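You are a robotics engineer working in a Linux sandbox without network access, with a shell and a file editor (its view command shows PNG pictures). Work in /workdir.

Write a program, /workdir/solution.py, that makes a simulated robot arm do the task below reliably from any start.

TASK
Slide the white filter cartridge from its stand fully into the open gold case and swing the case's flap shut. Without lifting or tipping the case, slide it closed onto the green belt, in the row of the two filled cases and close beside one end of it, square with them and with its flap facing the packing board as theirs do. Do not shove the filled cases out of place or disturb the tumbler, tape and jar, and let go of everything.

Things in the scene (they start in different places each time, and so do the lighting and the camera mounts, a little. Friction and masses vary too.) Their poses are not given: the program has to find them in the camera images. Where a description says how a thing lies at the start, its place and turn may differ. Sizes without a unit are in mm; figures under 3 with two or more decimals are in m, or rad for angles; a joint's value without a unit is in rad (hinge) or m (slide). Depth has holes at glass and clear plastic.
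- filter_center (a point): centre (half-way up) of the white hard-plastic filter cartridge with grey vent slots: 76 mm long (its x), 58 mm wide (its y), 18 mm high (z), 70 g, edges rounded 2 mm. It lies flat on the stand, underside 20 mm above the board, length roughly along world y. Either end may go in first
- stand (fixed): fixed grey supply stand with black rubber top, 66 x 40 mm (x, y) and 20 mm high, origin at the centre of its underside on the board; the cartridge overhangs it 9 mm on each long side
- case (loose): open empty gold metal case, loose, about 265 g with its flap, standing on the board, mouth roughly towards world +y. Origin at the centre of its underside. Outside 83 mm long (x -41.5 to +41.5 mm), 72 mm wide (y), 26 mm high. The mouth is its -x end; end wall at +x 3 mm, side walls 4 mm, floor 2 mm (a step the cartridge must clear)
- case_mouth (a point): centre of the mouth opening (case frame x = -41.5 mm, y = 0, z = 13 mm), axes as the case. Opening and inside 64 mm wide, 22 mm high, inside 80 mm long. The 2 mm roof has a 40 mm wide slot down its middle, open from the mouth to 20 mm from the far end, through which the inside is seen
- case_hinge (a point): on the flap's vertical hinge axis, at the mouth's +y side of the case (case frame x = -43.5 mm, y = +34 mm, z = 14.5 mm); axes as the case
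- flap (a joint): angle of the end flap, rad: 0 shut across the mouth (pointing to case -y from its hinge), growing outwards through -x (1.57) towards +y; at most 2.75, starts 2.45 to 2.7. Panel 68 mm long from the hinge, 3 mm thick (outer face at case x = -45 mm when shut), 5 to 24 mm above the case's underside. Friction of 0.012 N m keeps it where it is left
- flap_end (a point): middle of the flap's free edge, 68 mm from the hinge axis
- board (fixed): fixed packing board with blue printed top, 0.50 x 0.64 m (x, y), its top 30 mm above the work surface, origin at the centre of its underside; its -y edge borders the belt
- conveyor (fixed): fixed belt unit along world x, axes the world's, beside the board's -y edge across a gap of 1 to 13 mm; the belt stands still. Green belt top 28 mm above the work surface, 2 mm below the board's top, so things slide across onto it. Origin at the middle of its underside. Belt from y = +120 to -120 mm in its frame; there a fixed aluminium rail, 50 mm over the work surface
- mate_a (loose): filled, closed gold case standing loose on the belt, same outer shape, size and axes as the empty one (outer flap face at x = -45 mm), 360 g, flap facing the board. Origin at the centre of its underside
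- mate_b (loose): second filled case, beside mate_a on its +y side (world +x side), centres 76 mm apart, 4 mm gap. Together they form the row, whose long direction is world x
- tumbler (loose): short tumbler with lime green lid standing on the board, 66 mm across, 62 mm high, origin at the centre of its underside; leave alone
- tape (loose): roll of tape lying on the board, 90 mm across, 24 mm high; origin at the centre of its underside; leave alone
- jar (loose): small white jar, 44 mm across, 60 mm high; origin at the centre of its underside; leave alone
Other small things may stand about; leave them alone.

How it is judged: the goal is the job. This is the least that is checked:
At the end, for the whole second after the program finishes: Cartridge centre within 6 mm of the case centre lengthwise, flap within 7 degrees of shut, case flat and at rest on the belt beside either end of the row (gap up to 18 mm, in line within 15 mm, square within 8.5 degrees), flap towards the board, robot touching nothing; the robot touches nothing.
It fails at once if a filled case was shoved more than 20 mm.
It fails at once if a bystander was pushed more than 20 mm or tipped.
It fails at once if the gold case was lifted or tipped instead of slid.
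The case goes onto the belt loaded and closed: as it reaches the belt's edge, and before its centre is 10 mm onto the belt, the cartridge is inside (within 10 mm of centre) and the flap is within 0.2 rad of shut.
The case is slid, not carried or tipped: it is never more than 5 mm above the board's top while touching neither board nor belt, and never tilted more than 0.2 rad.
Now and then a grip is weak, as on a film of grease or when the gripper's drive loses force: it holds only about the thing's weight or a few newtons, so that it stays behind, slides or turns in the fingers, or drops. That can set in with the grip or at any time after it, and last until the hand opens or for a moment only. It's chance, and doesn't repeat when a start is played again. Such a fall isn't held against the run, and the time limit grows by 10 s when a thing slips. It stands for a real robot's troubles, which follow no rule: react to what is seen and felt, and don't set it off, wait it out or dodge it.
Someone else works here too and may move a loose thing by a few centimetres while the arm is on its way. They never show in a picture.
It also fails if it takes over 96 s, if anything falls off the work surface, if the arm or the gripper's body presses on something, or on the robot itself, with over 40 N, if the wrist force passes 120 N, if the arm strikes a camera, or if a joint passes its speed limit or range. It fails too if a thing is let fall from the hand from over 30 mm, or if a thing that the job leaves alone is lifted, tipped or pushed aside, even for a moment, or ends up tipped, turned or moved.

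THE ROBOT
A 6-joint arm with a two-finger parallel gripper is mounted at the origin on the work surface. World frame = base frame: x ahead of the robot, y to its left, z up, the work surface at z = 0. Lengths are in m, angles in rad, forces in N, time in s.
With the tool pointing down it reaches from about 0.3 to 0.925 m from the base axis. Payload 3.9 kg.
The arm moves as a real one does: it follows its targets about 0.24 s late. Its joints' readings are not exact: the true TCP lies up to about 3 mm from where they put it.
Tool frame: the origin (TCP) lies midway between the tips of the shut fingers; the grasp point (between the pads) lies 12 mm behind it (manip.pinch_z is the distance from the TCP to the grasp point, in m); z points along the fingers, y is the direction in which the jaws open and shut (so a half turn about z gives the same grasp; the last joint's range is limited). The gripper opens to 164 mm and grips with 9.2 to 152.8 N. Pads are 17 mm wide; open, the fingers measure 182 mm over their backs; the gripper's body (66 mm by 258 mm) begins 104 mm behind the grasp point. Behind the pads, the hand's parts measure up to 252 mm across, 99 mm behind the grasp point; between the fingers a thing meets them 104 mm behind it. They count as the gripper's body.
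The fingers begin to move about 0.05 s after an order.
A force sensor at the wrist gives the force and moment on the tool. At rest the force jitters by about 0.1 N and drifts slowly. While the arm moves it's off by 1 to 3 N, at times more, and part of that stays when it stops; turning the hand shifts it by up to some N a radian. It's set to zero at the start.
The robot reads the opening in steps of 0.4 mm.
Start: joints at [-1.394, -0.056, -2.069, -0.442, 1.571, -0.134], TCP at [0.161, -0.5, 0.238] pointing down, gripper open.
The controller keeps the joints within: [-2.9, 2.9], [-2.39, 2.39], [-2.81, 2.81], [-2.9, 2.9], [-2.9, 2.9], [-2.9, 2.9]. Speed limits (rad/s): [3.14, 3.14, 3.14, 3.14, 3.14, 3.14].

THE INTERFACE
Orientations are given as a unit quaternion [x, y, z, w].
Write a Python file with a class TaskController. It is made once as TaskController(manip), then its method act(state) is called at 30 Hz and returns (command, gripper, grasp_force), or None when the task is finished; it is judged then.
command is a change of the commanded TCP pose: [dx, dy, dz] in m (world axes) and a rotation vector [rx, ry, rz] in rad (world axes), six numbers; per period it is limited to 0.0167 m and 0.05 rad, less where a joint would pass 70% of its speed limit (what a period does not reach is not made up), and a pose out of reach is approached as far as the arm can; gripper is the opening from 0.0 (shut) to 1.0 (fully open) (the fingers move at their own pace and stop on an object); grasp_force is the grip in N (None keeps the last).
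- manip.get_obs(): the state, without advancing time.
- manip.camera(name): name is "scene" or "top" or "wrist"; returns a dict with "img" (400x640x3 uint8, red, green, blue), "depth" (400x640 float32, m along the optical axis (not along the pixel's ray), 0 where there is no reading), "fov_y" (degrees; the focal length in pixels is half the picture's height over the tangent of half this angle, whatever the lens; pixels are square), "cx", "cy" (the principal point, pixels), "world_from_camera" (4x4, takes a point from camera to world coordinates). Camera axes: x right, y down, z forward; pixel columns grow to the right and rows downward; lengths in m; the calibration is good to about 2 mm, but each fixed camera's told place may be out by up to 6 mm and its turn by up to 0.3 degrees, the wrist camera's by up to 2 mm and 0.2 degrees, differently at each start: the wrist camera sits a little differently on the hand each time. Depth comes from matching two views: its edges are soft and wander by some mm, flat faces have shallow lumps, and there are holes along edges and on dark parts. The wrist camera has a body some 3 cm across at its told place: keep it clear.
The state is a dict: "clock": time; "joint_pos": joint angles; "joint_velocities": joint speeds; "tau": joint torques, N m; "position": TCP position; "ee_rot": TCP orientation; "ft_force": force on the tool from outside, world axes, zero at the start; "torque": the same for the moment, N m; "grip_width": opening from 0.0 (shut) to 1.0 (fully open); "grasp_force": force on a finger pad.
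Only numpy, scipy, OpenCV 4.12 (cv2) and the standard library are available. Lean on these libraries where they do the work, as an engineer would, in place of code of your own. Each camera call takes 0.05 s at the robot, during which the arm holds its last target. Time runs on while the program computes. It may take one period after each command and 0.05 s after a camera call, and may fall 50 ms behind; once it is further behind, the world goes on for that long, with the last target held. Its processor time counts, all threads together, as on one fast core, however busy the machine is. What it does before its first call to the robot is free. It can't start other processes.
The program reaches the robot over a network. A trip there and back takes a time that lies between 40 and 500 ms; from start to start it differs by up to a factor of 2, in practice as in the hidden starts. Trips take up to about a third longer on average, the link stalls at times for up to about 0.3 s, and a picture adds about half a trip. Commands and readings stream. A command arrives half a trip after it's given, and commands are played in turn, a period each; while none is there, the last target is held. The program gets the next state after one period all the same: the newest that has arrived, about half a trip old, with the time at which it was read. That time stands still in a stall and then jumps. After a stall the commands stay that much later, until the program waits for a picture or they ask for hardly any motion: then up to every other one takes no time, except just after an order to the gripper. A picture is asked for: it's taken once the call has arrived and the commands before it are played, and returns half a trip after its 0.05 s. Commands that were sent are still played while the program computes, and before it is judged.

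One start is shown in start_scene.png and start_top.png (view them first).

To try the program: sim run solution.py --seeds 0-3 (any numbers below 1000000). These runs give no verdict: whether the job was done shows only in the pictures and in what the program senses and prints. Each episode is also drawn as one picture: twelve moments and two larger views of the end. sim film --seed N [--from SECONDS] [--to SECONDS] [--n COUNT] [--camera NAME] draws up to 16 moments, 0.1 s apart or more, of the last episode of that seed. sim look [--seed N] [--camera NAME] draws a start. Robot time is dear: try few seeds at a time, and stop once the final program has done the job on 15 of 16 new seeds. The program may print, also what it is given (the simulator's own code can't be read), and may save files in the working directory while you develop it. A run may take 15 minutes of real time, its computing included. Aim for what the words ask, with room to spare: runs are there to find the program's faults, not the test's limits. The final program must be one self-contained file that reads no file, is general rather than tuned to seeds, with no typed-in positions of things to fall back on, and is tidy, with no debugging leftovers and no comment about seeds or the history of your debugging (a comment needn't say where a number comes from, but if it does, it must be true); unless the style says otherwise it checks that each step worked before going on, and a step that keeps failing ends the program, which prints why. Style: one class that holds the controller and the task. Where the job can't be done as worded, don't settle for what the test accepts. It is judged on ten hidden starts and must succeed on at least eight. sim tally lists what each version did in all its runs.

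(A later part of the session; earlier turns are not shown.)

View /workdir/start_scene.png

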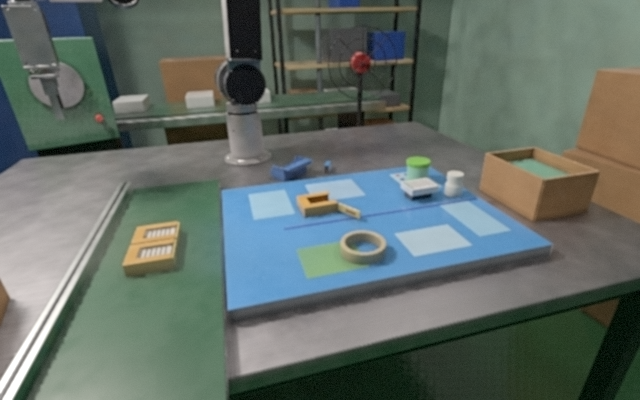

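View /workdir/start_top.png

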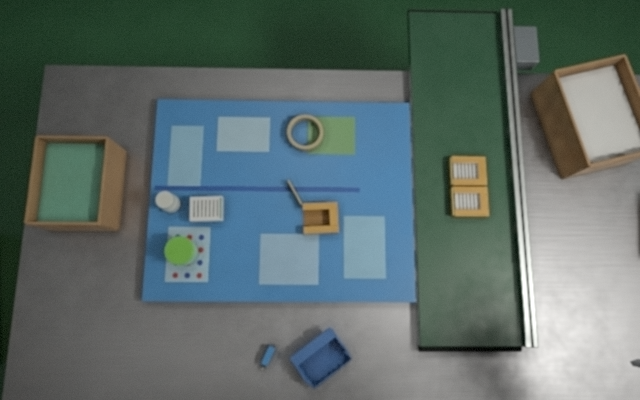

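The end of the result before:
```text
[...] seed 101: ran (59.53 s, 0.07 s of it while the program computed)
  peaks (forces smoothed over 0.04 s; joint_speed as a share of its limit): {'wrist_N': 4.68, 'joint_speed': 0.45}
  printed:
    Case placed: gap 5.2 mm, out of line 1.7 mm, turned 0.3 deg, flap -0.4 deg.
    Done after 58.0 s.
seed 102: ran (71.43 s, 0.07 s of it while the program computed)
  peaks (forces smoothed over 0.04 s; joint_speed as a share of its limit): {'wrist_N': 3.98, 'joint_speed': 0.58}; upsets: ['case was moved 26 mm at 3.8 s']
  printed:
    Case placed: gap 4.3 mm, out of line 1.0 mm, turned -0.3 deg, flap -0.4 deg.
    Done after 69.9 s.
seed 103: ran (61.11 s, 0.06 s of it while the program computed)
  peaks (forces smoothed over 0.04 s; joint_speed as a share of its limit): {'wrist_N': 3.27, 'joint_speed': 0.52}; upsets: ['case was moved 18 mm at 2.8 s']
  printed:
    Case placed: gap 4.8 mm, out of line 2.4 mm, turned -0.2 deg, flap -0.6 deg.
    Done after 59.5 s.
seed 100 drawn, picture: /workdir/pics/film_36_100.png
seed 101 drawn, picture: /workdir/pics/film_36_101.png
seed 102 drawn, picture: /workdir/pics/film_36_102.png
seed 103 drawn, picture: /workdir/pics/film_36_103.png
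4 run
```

```bash
cd /workdir; cat > dev/ends.py <<'E'
import sys,glob,cv2,numpy as np,os
ims=[]
for s in sys.argv[1:]:
    f=sorted(glob.glob(f'/workdir/pics/film_*_{s}.png'),key=os.path.getmtime)[-1]
    im=cv2.imread(f); e=im[675:].copy(); st=cv2.resize(im[:225,:300],(400,300)); e=np.hstack([st,e[:300,100:500],cv2.resize(e[:,600:],(400,300))])
    cv2.putText(e,s,(5,290),0,1,(0,0,255),2); ims.append(e)
cv2.imwrite('/workdir/m.png',np.vstack(ims))
E
sim run solution.py --seeds 104-107 | grep -v drawn; python3 dev/ends.py 100 101 102 103; cp m.png m2.png; python3 dev/ends.py 104 105 106 107
```

View /workdir/m2.png

View /workdir/m.png

```text
seed 104: ran (60.88 s, 0.07 s of it while the program computed)
  peaks (forces smoothed over 0.04 s; joint_speed as a share of its limit): {'wrist_N': 3.23, 'joint_speed': 0.62}
  printed:
    Case placed: gap 4.4 mm, out of line 0.8 mm, turned -0.0 deg, flap -0.4 deg.
    Done after 59.3 s.
seed 105: ran (59.88 s, 0.07 s of it while the program computed)
  peaks (forces smoothed over 0.04 s; joint_speed as a share of its limit): {'wrist_N': 6.39, 'joint_speed': 0.53}; upsets: ['case was moved 29 mm at 3.9 s']
  printed:
    Case placed: gap 4.5 mm, out of line 3.8 mm, turned 0.8 deg, flap -0.7 deg.
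    Done after 58.4 s.
seed 106: ran (58.85 s, 0.07 s of it while the program computed)
  peaks (forces smoothed over 0.04 s; joint_speed as a share of its limit): {'wrist_N': 6.19, 'joint_speed': 0.56}
  printed:
    Case placed: gap 5.1 mm, out of line 1.0 mm, turned -0.2 deg, flap -0.1 deg.
    Done after 57.4 s.
seed 107: ran (56.9 s, 0.07 s of it while the program computed)
  peaks (forces smoothed over 0.04 s; joint_speed as a share of its limit): {'wrist_N': 3.08, 'joint_speed': 0.58}
  printed:
    Case placed: gap 4.5 mm, out of line 1.5 mm, turned 0.2 deg, flap -0.7 deg.
    Done after 55.4 s.
4 run
```

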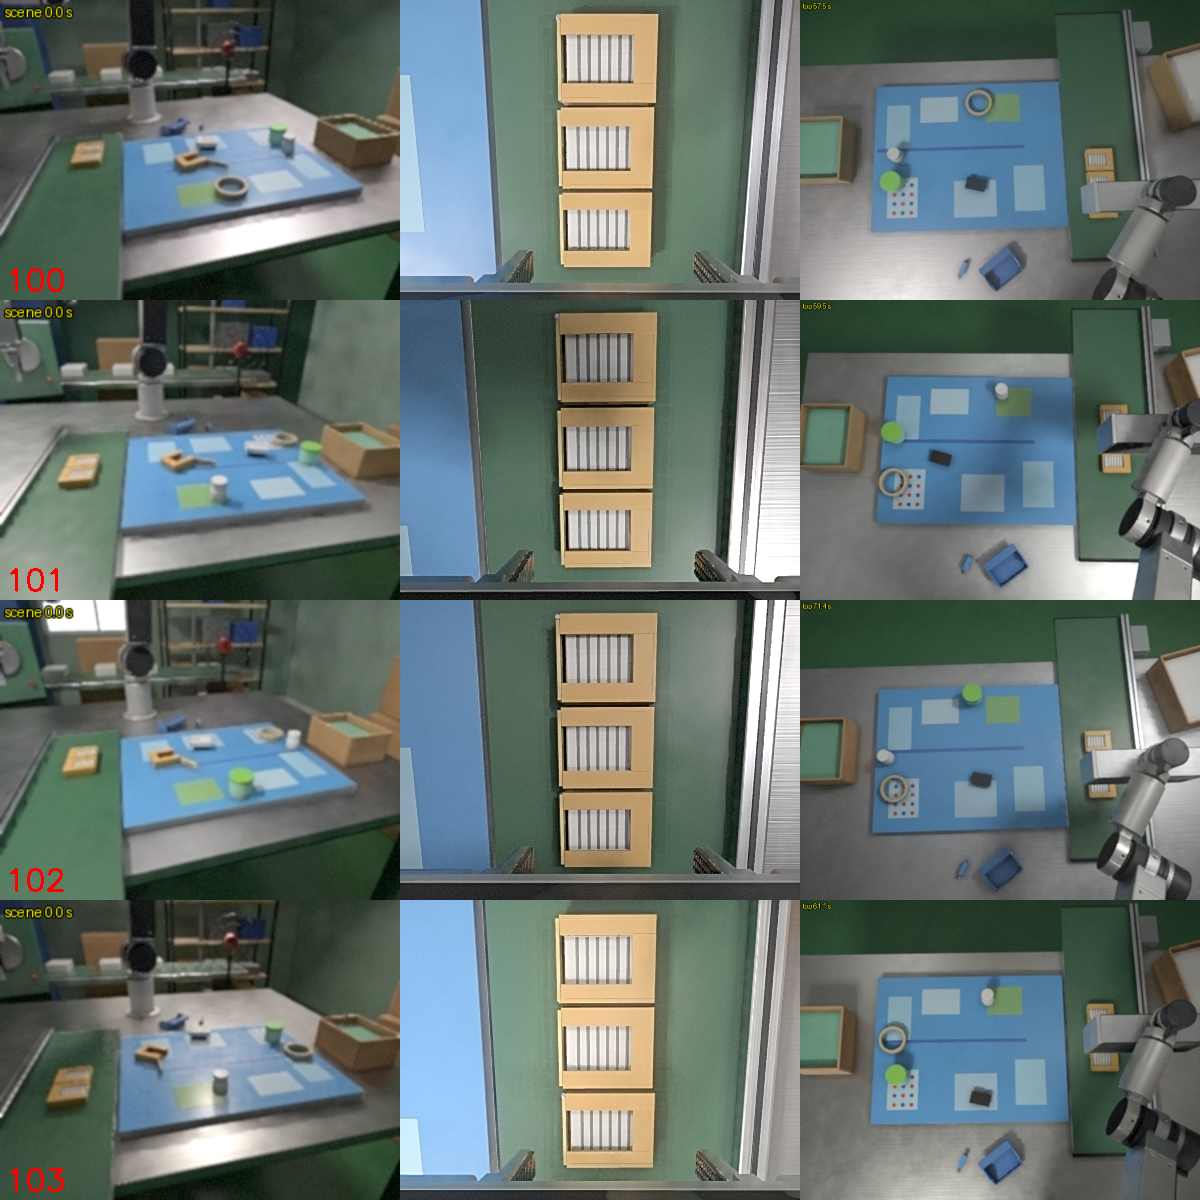

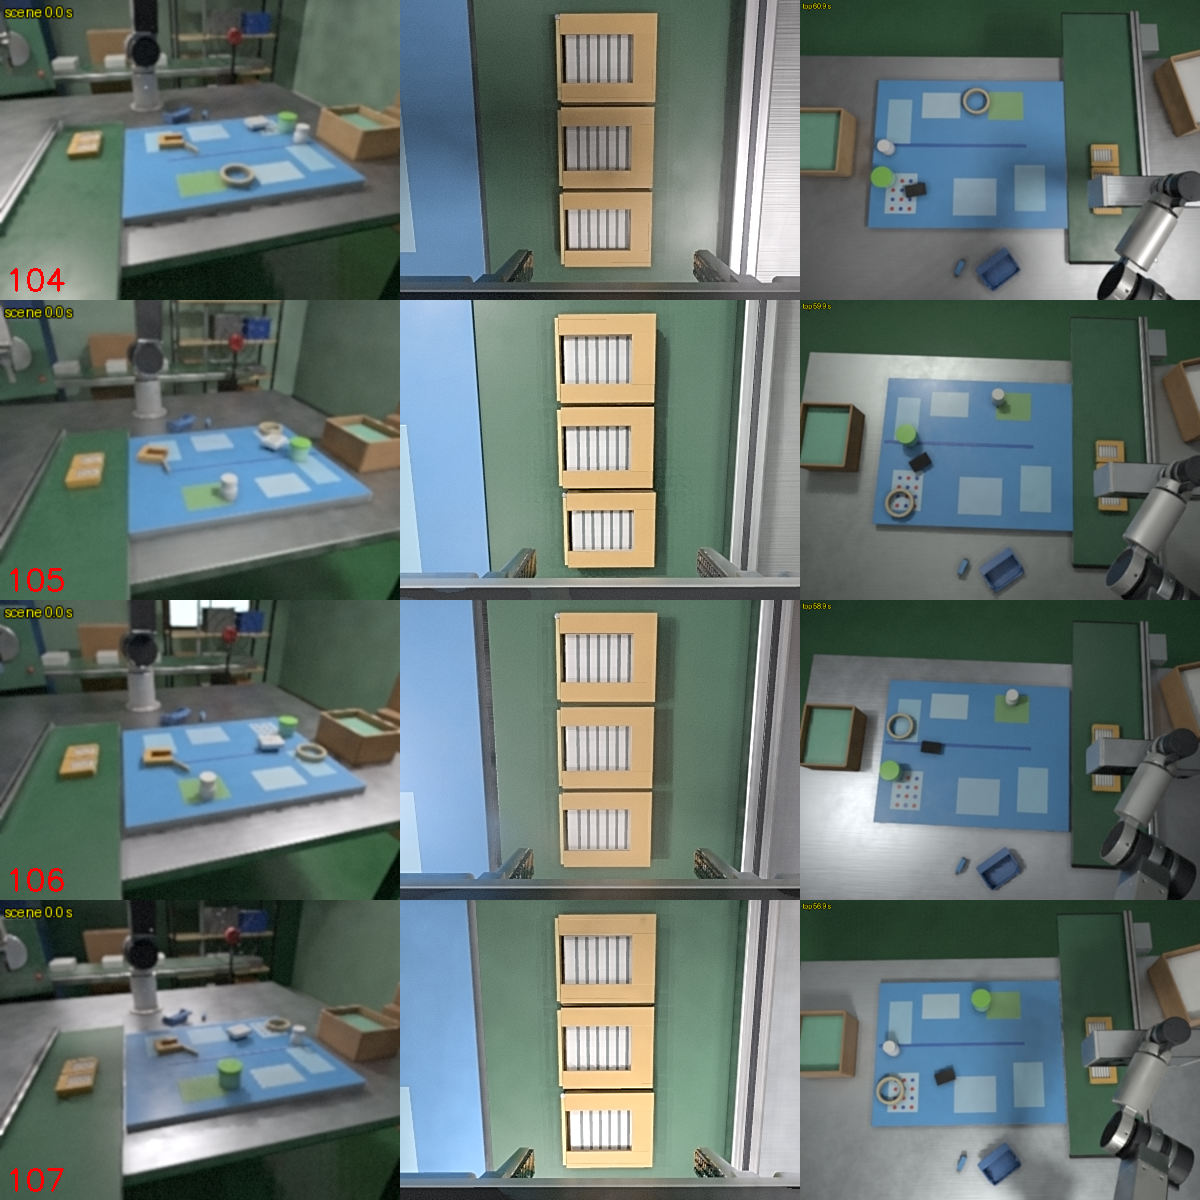

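```bash
cd /workdir; sim run solution.py --seeds 108-111 | grep -v drawn; sim run solution.py --seeds 112-115 | grep -v drawn; python3 dev/ends.py 108 109 110 111; cp m.png m2.png; python3 dev/ends.py 112 113 114 115
```

View /workdir/m2.png

View /workdir/m.png

```text
seed 108: ran (55.03 s, 0.06 s of it while the program computed)
  peaks (forces smoothed over 0.04 s; joint_speed as a share of its limit): {'wrist_N': 4.56, 'joint_speed': 0.6}; upsets: ['case was moved 27 mm at 3.7 s']
  printed:
    Case placed: gap 4.7 mm, out of line 0.2 mm, turned -0.5 deg, flap -0.8 deg.
    Done after 53.5 s.
seed 109: ran (58.82 s, 0.08 s of it while the program computed)
  peaks (forces smoothed over 0.04 s; joint_speed as a share of its limit): {'wrist_N': 3.18, 'joint_speed': 0.49}
  printed:
    Case placed: gap 4.1 mm, out of line 3.9 mm, turned -0.3 deg, flap -0.6 deg.
    Done after 57.3 s.
seed 110: ran (56.96 s, 0.07 s of it while the program computed)
  peaks (forces smoothed over 0.04 s; joint_speed as a share of its limit): {'wrist_N': 3.71, 'joint_speed': 0.61}
  printed:
    Case placed: gap 4.1 mm, out of line 1.3 mm, turned -0.0 deg, flap -0.7 deg.
    Done after 55.4 s.
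seed 111: ran (58.78 s, 0.07 s of it while the program computed)
  peaks (forces smoothed over 0.04 s; joint_speed as a share of its limit): {'wrist_N': 5.16, 'joint_speed': 0.57}
  printed:
    Case placed: gap 3.9 mm, out of line 2.4 mm, turned 0.3 deg, flap -1.0 deg.
    Done after 57.3 s.
4 run
seed 112: ran (57.12 s, 0.11 s of it while the program computed)
  peaks (forces smoothed over 0.04 s; joint_speed as a share of its limit): {'wrist_N': 3.35, 'joint_speed': 0.58}
  printed:
    Case placed: gap 4.3 mm, out of line 2.6 mm, turned -0.5 deg, flap -0.5 deg.
    Done after 55.6 s.
seed 113: ran (60.1 s, 0.06 s of it while the program computed)
  peaks (forces smoothed over 0.04 s; joint_speed as a share of its limit): {'wrist_N': 4.4, 'joint_speed': 0.58}
  printed:
    Case placed: gap 4.8 mm, out of line 1.5 mm, turned -0.8 deg, flap -0.8 deg.
    Done after 58.6 s.
seed 114: ran (65.66 s, 0.06 s of it while the program computed)
  peaks (forces smoothed over 0.04 s; joint_speed as a share of its limit): {'wrist_N': 5.49, 'joint_speed': 0.55}
  printed:
    At 10.9 s the grip was lost.
    Case placed: gap 4.0 mm, out of line 1.2 mm, turned 0.2 deg, flap -0.7 deg.
    Done after 64.1 s.
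seed 115: ran (58.17 s, 0.06 s of it while the program computed)
  peaks (forces smoothed over 0.04 s; joint_speed as a share of its limit): {'wrist_N': 4.09, 'joint_speed': 0.53}
  printed:
    Case placed: gap 4.6 mm, out of line 1.1 mm, turned -0.2 deg, flap -0.2 deg.
    Done after 56.6 s.
4 run
```

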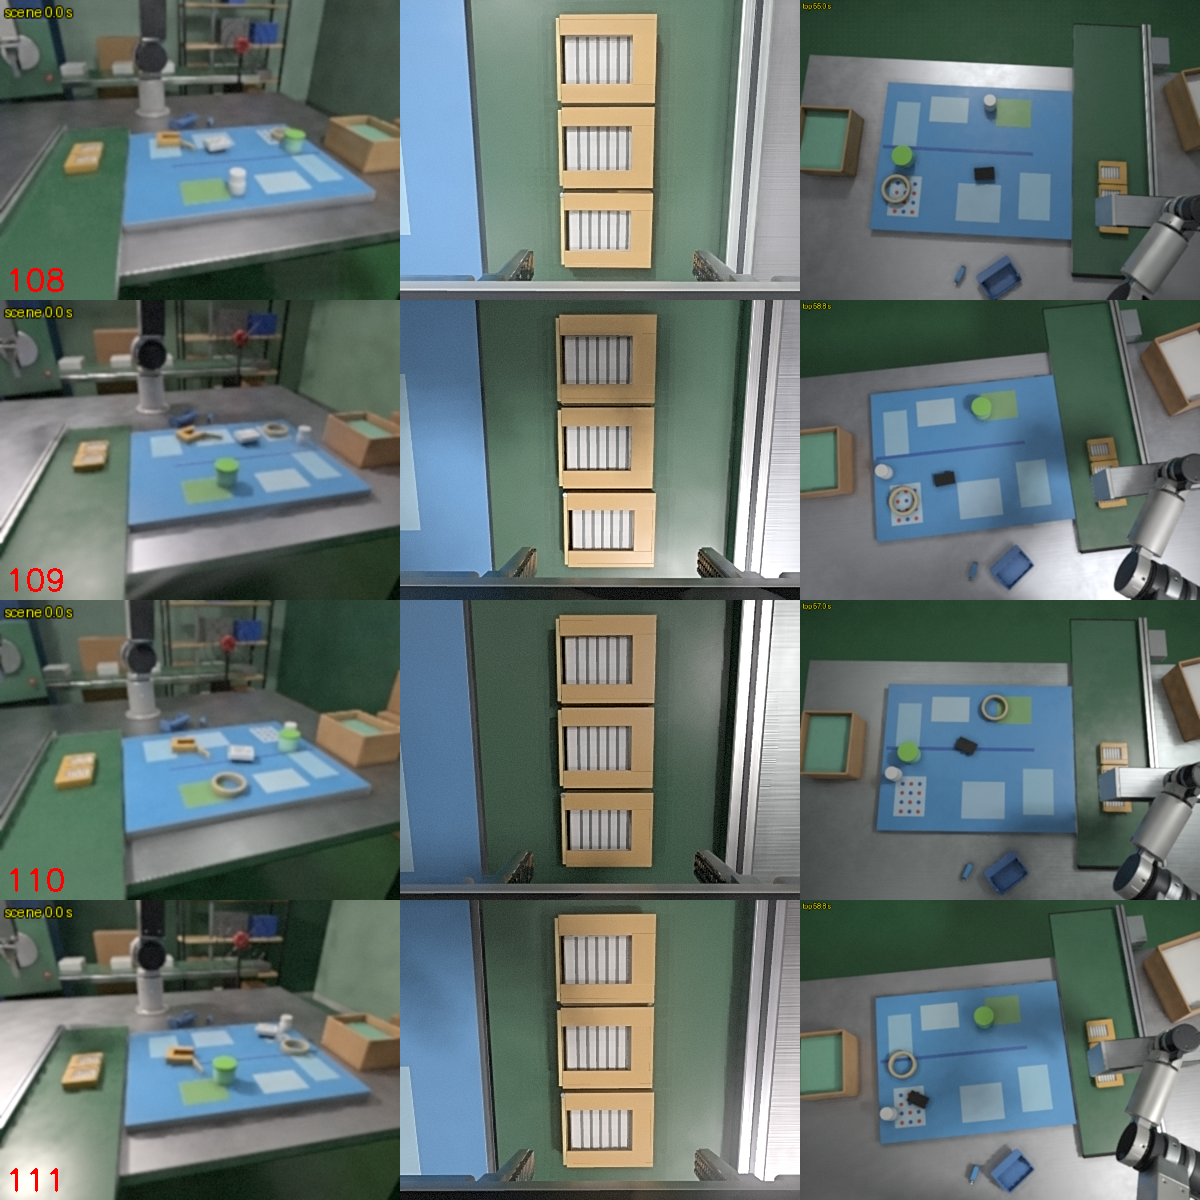

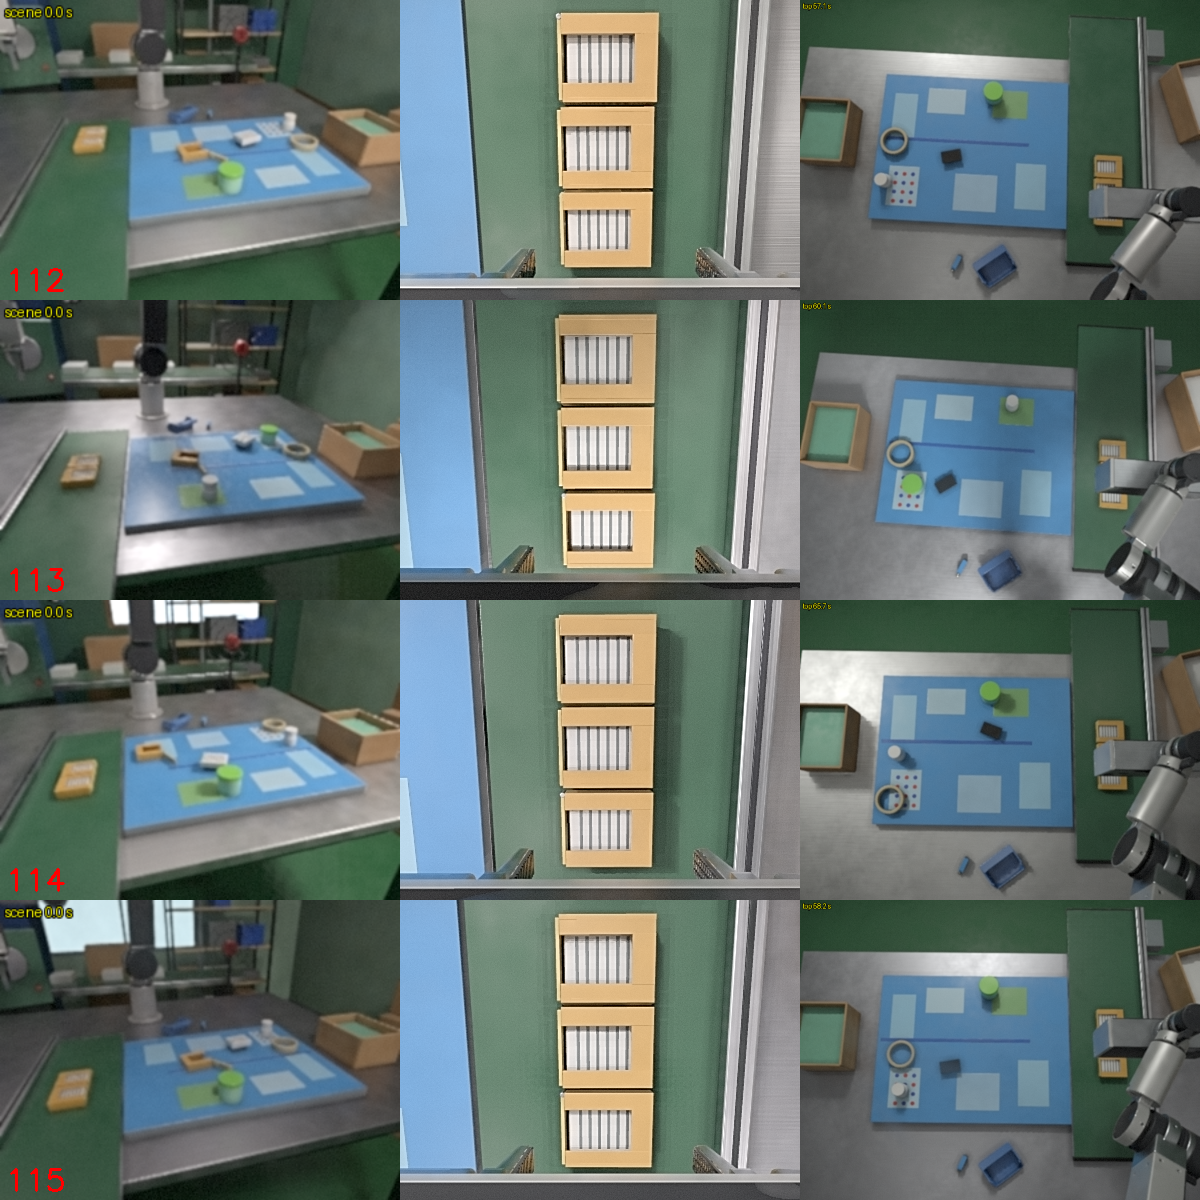

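```bash
cd /workdir; sim tally; md5sum solution.py; wc -l solution.py; grep -n "open(\|seed\|pickle" solution.py; rm -rf data/run_* __pycache__
```

View /workdir/pics/film_36_102.png

```text
versions 1-5: 11 runs
version 6, dev/run.py: 6 runs, on seeds 15,17,19,21,23,32; peak wrist force 7 N, highest fall 1 mm, largest shift of a thing to be left alone 0 mm
version 7, dev/run.py: 6 runs, on seeds 17,23,40-43; peak wrist force 6 N, highest fall 1 mm, largest shift of a thing to be left alone 0 mm
version 8, dev/run.py: 1 runs, on seeds 41; peak wrist force 3 N, highest fall 43 mm, largest shift of a thing to be left alone 0 mm
version 9, dev/run.py: 1 runs, on seeds 42; peak wrist force 2 N, highest fall 18 mm, largest shift of a thing to be left alone 0 mm
version 10, dev/run.py: 1 runs, on seeds 43; peak wrist force 7 N, highest fall 37 mm, largest shift of a thing to be left alone 0 mm
version 11, dev/run.py: 1 runs, on seeds 15; peak wrist force 2 N, highest fall 44 mm, largest shift of a thing to be left alone 0 mm
version 12, dev/run.py: 1 runs, on seeds 32; peak wrist force 4 N, highest fall 10 mm, largest shift of a thing to be left alone 0 mm
version 13, dev/run.py: 1 runs, on seeds 19; peak wrist force 4 N, highest fall 1 mm, largest shift of a thing to be left alone 0 mm
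version 14, dev/run.py: 1 runs, on seeds 42; peak wrist force 5 N, highest fall 14 mm, largest shift of a thing to be left alone 0 mm
version 15, dev/run.py: 1 runs, on seeds 15; peak wrist force 2 N, highest fall 36 mm, largest shift of a thing to be left alone 0 mm
version 16, dev/run.py: 1 runs, on seeds 41; peak wrist force 14 N, highest fall 0 mm, largest shift of a thing to be left alone 0 mm
version 17, solution.py as it stands: 16 runs, on seeds 100-115; peak wrist force 6 N, highest fall 1 mm, largest shift of a thing to be left alone 0 mm
cd48a74b06464ac34cb31a5a11b32dfe  solution.py
886 solution.py
```

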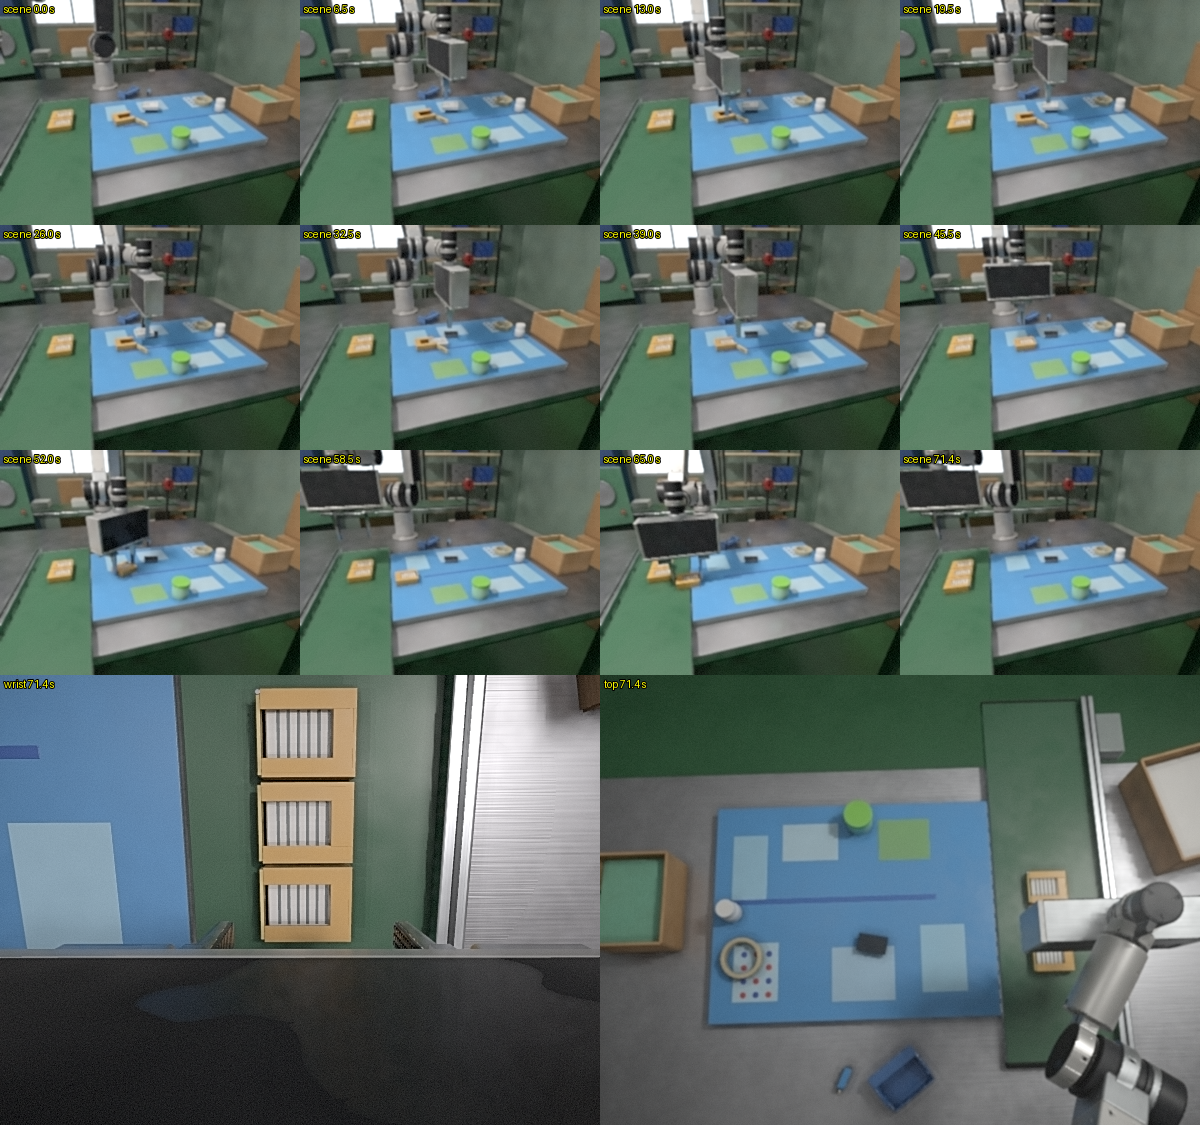

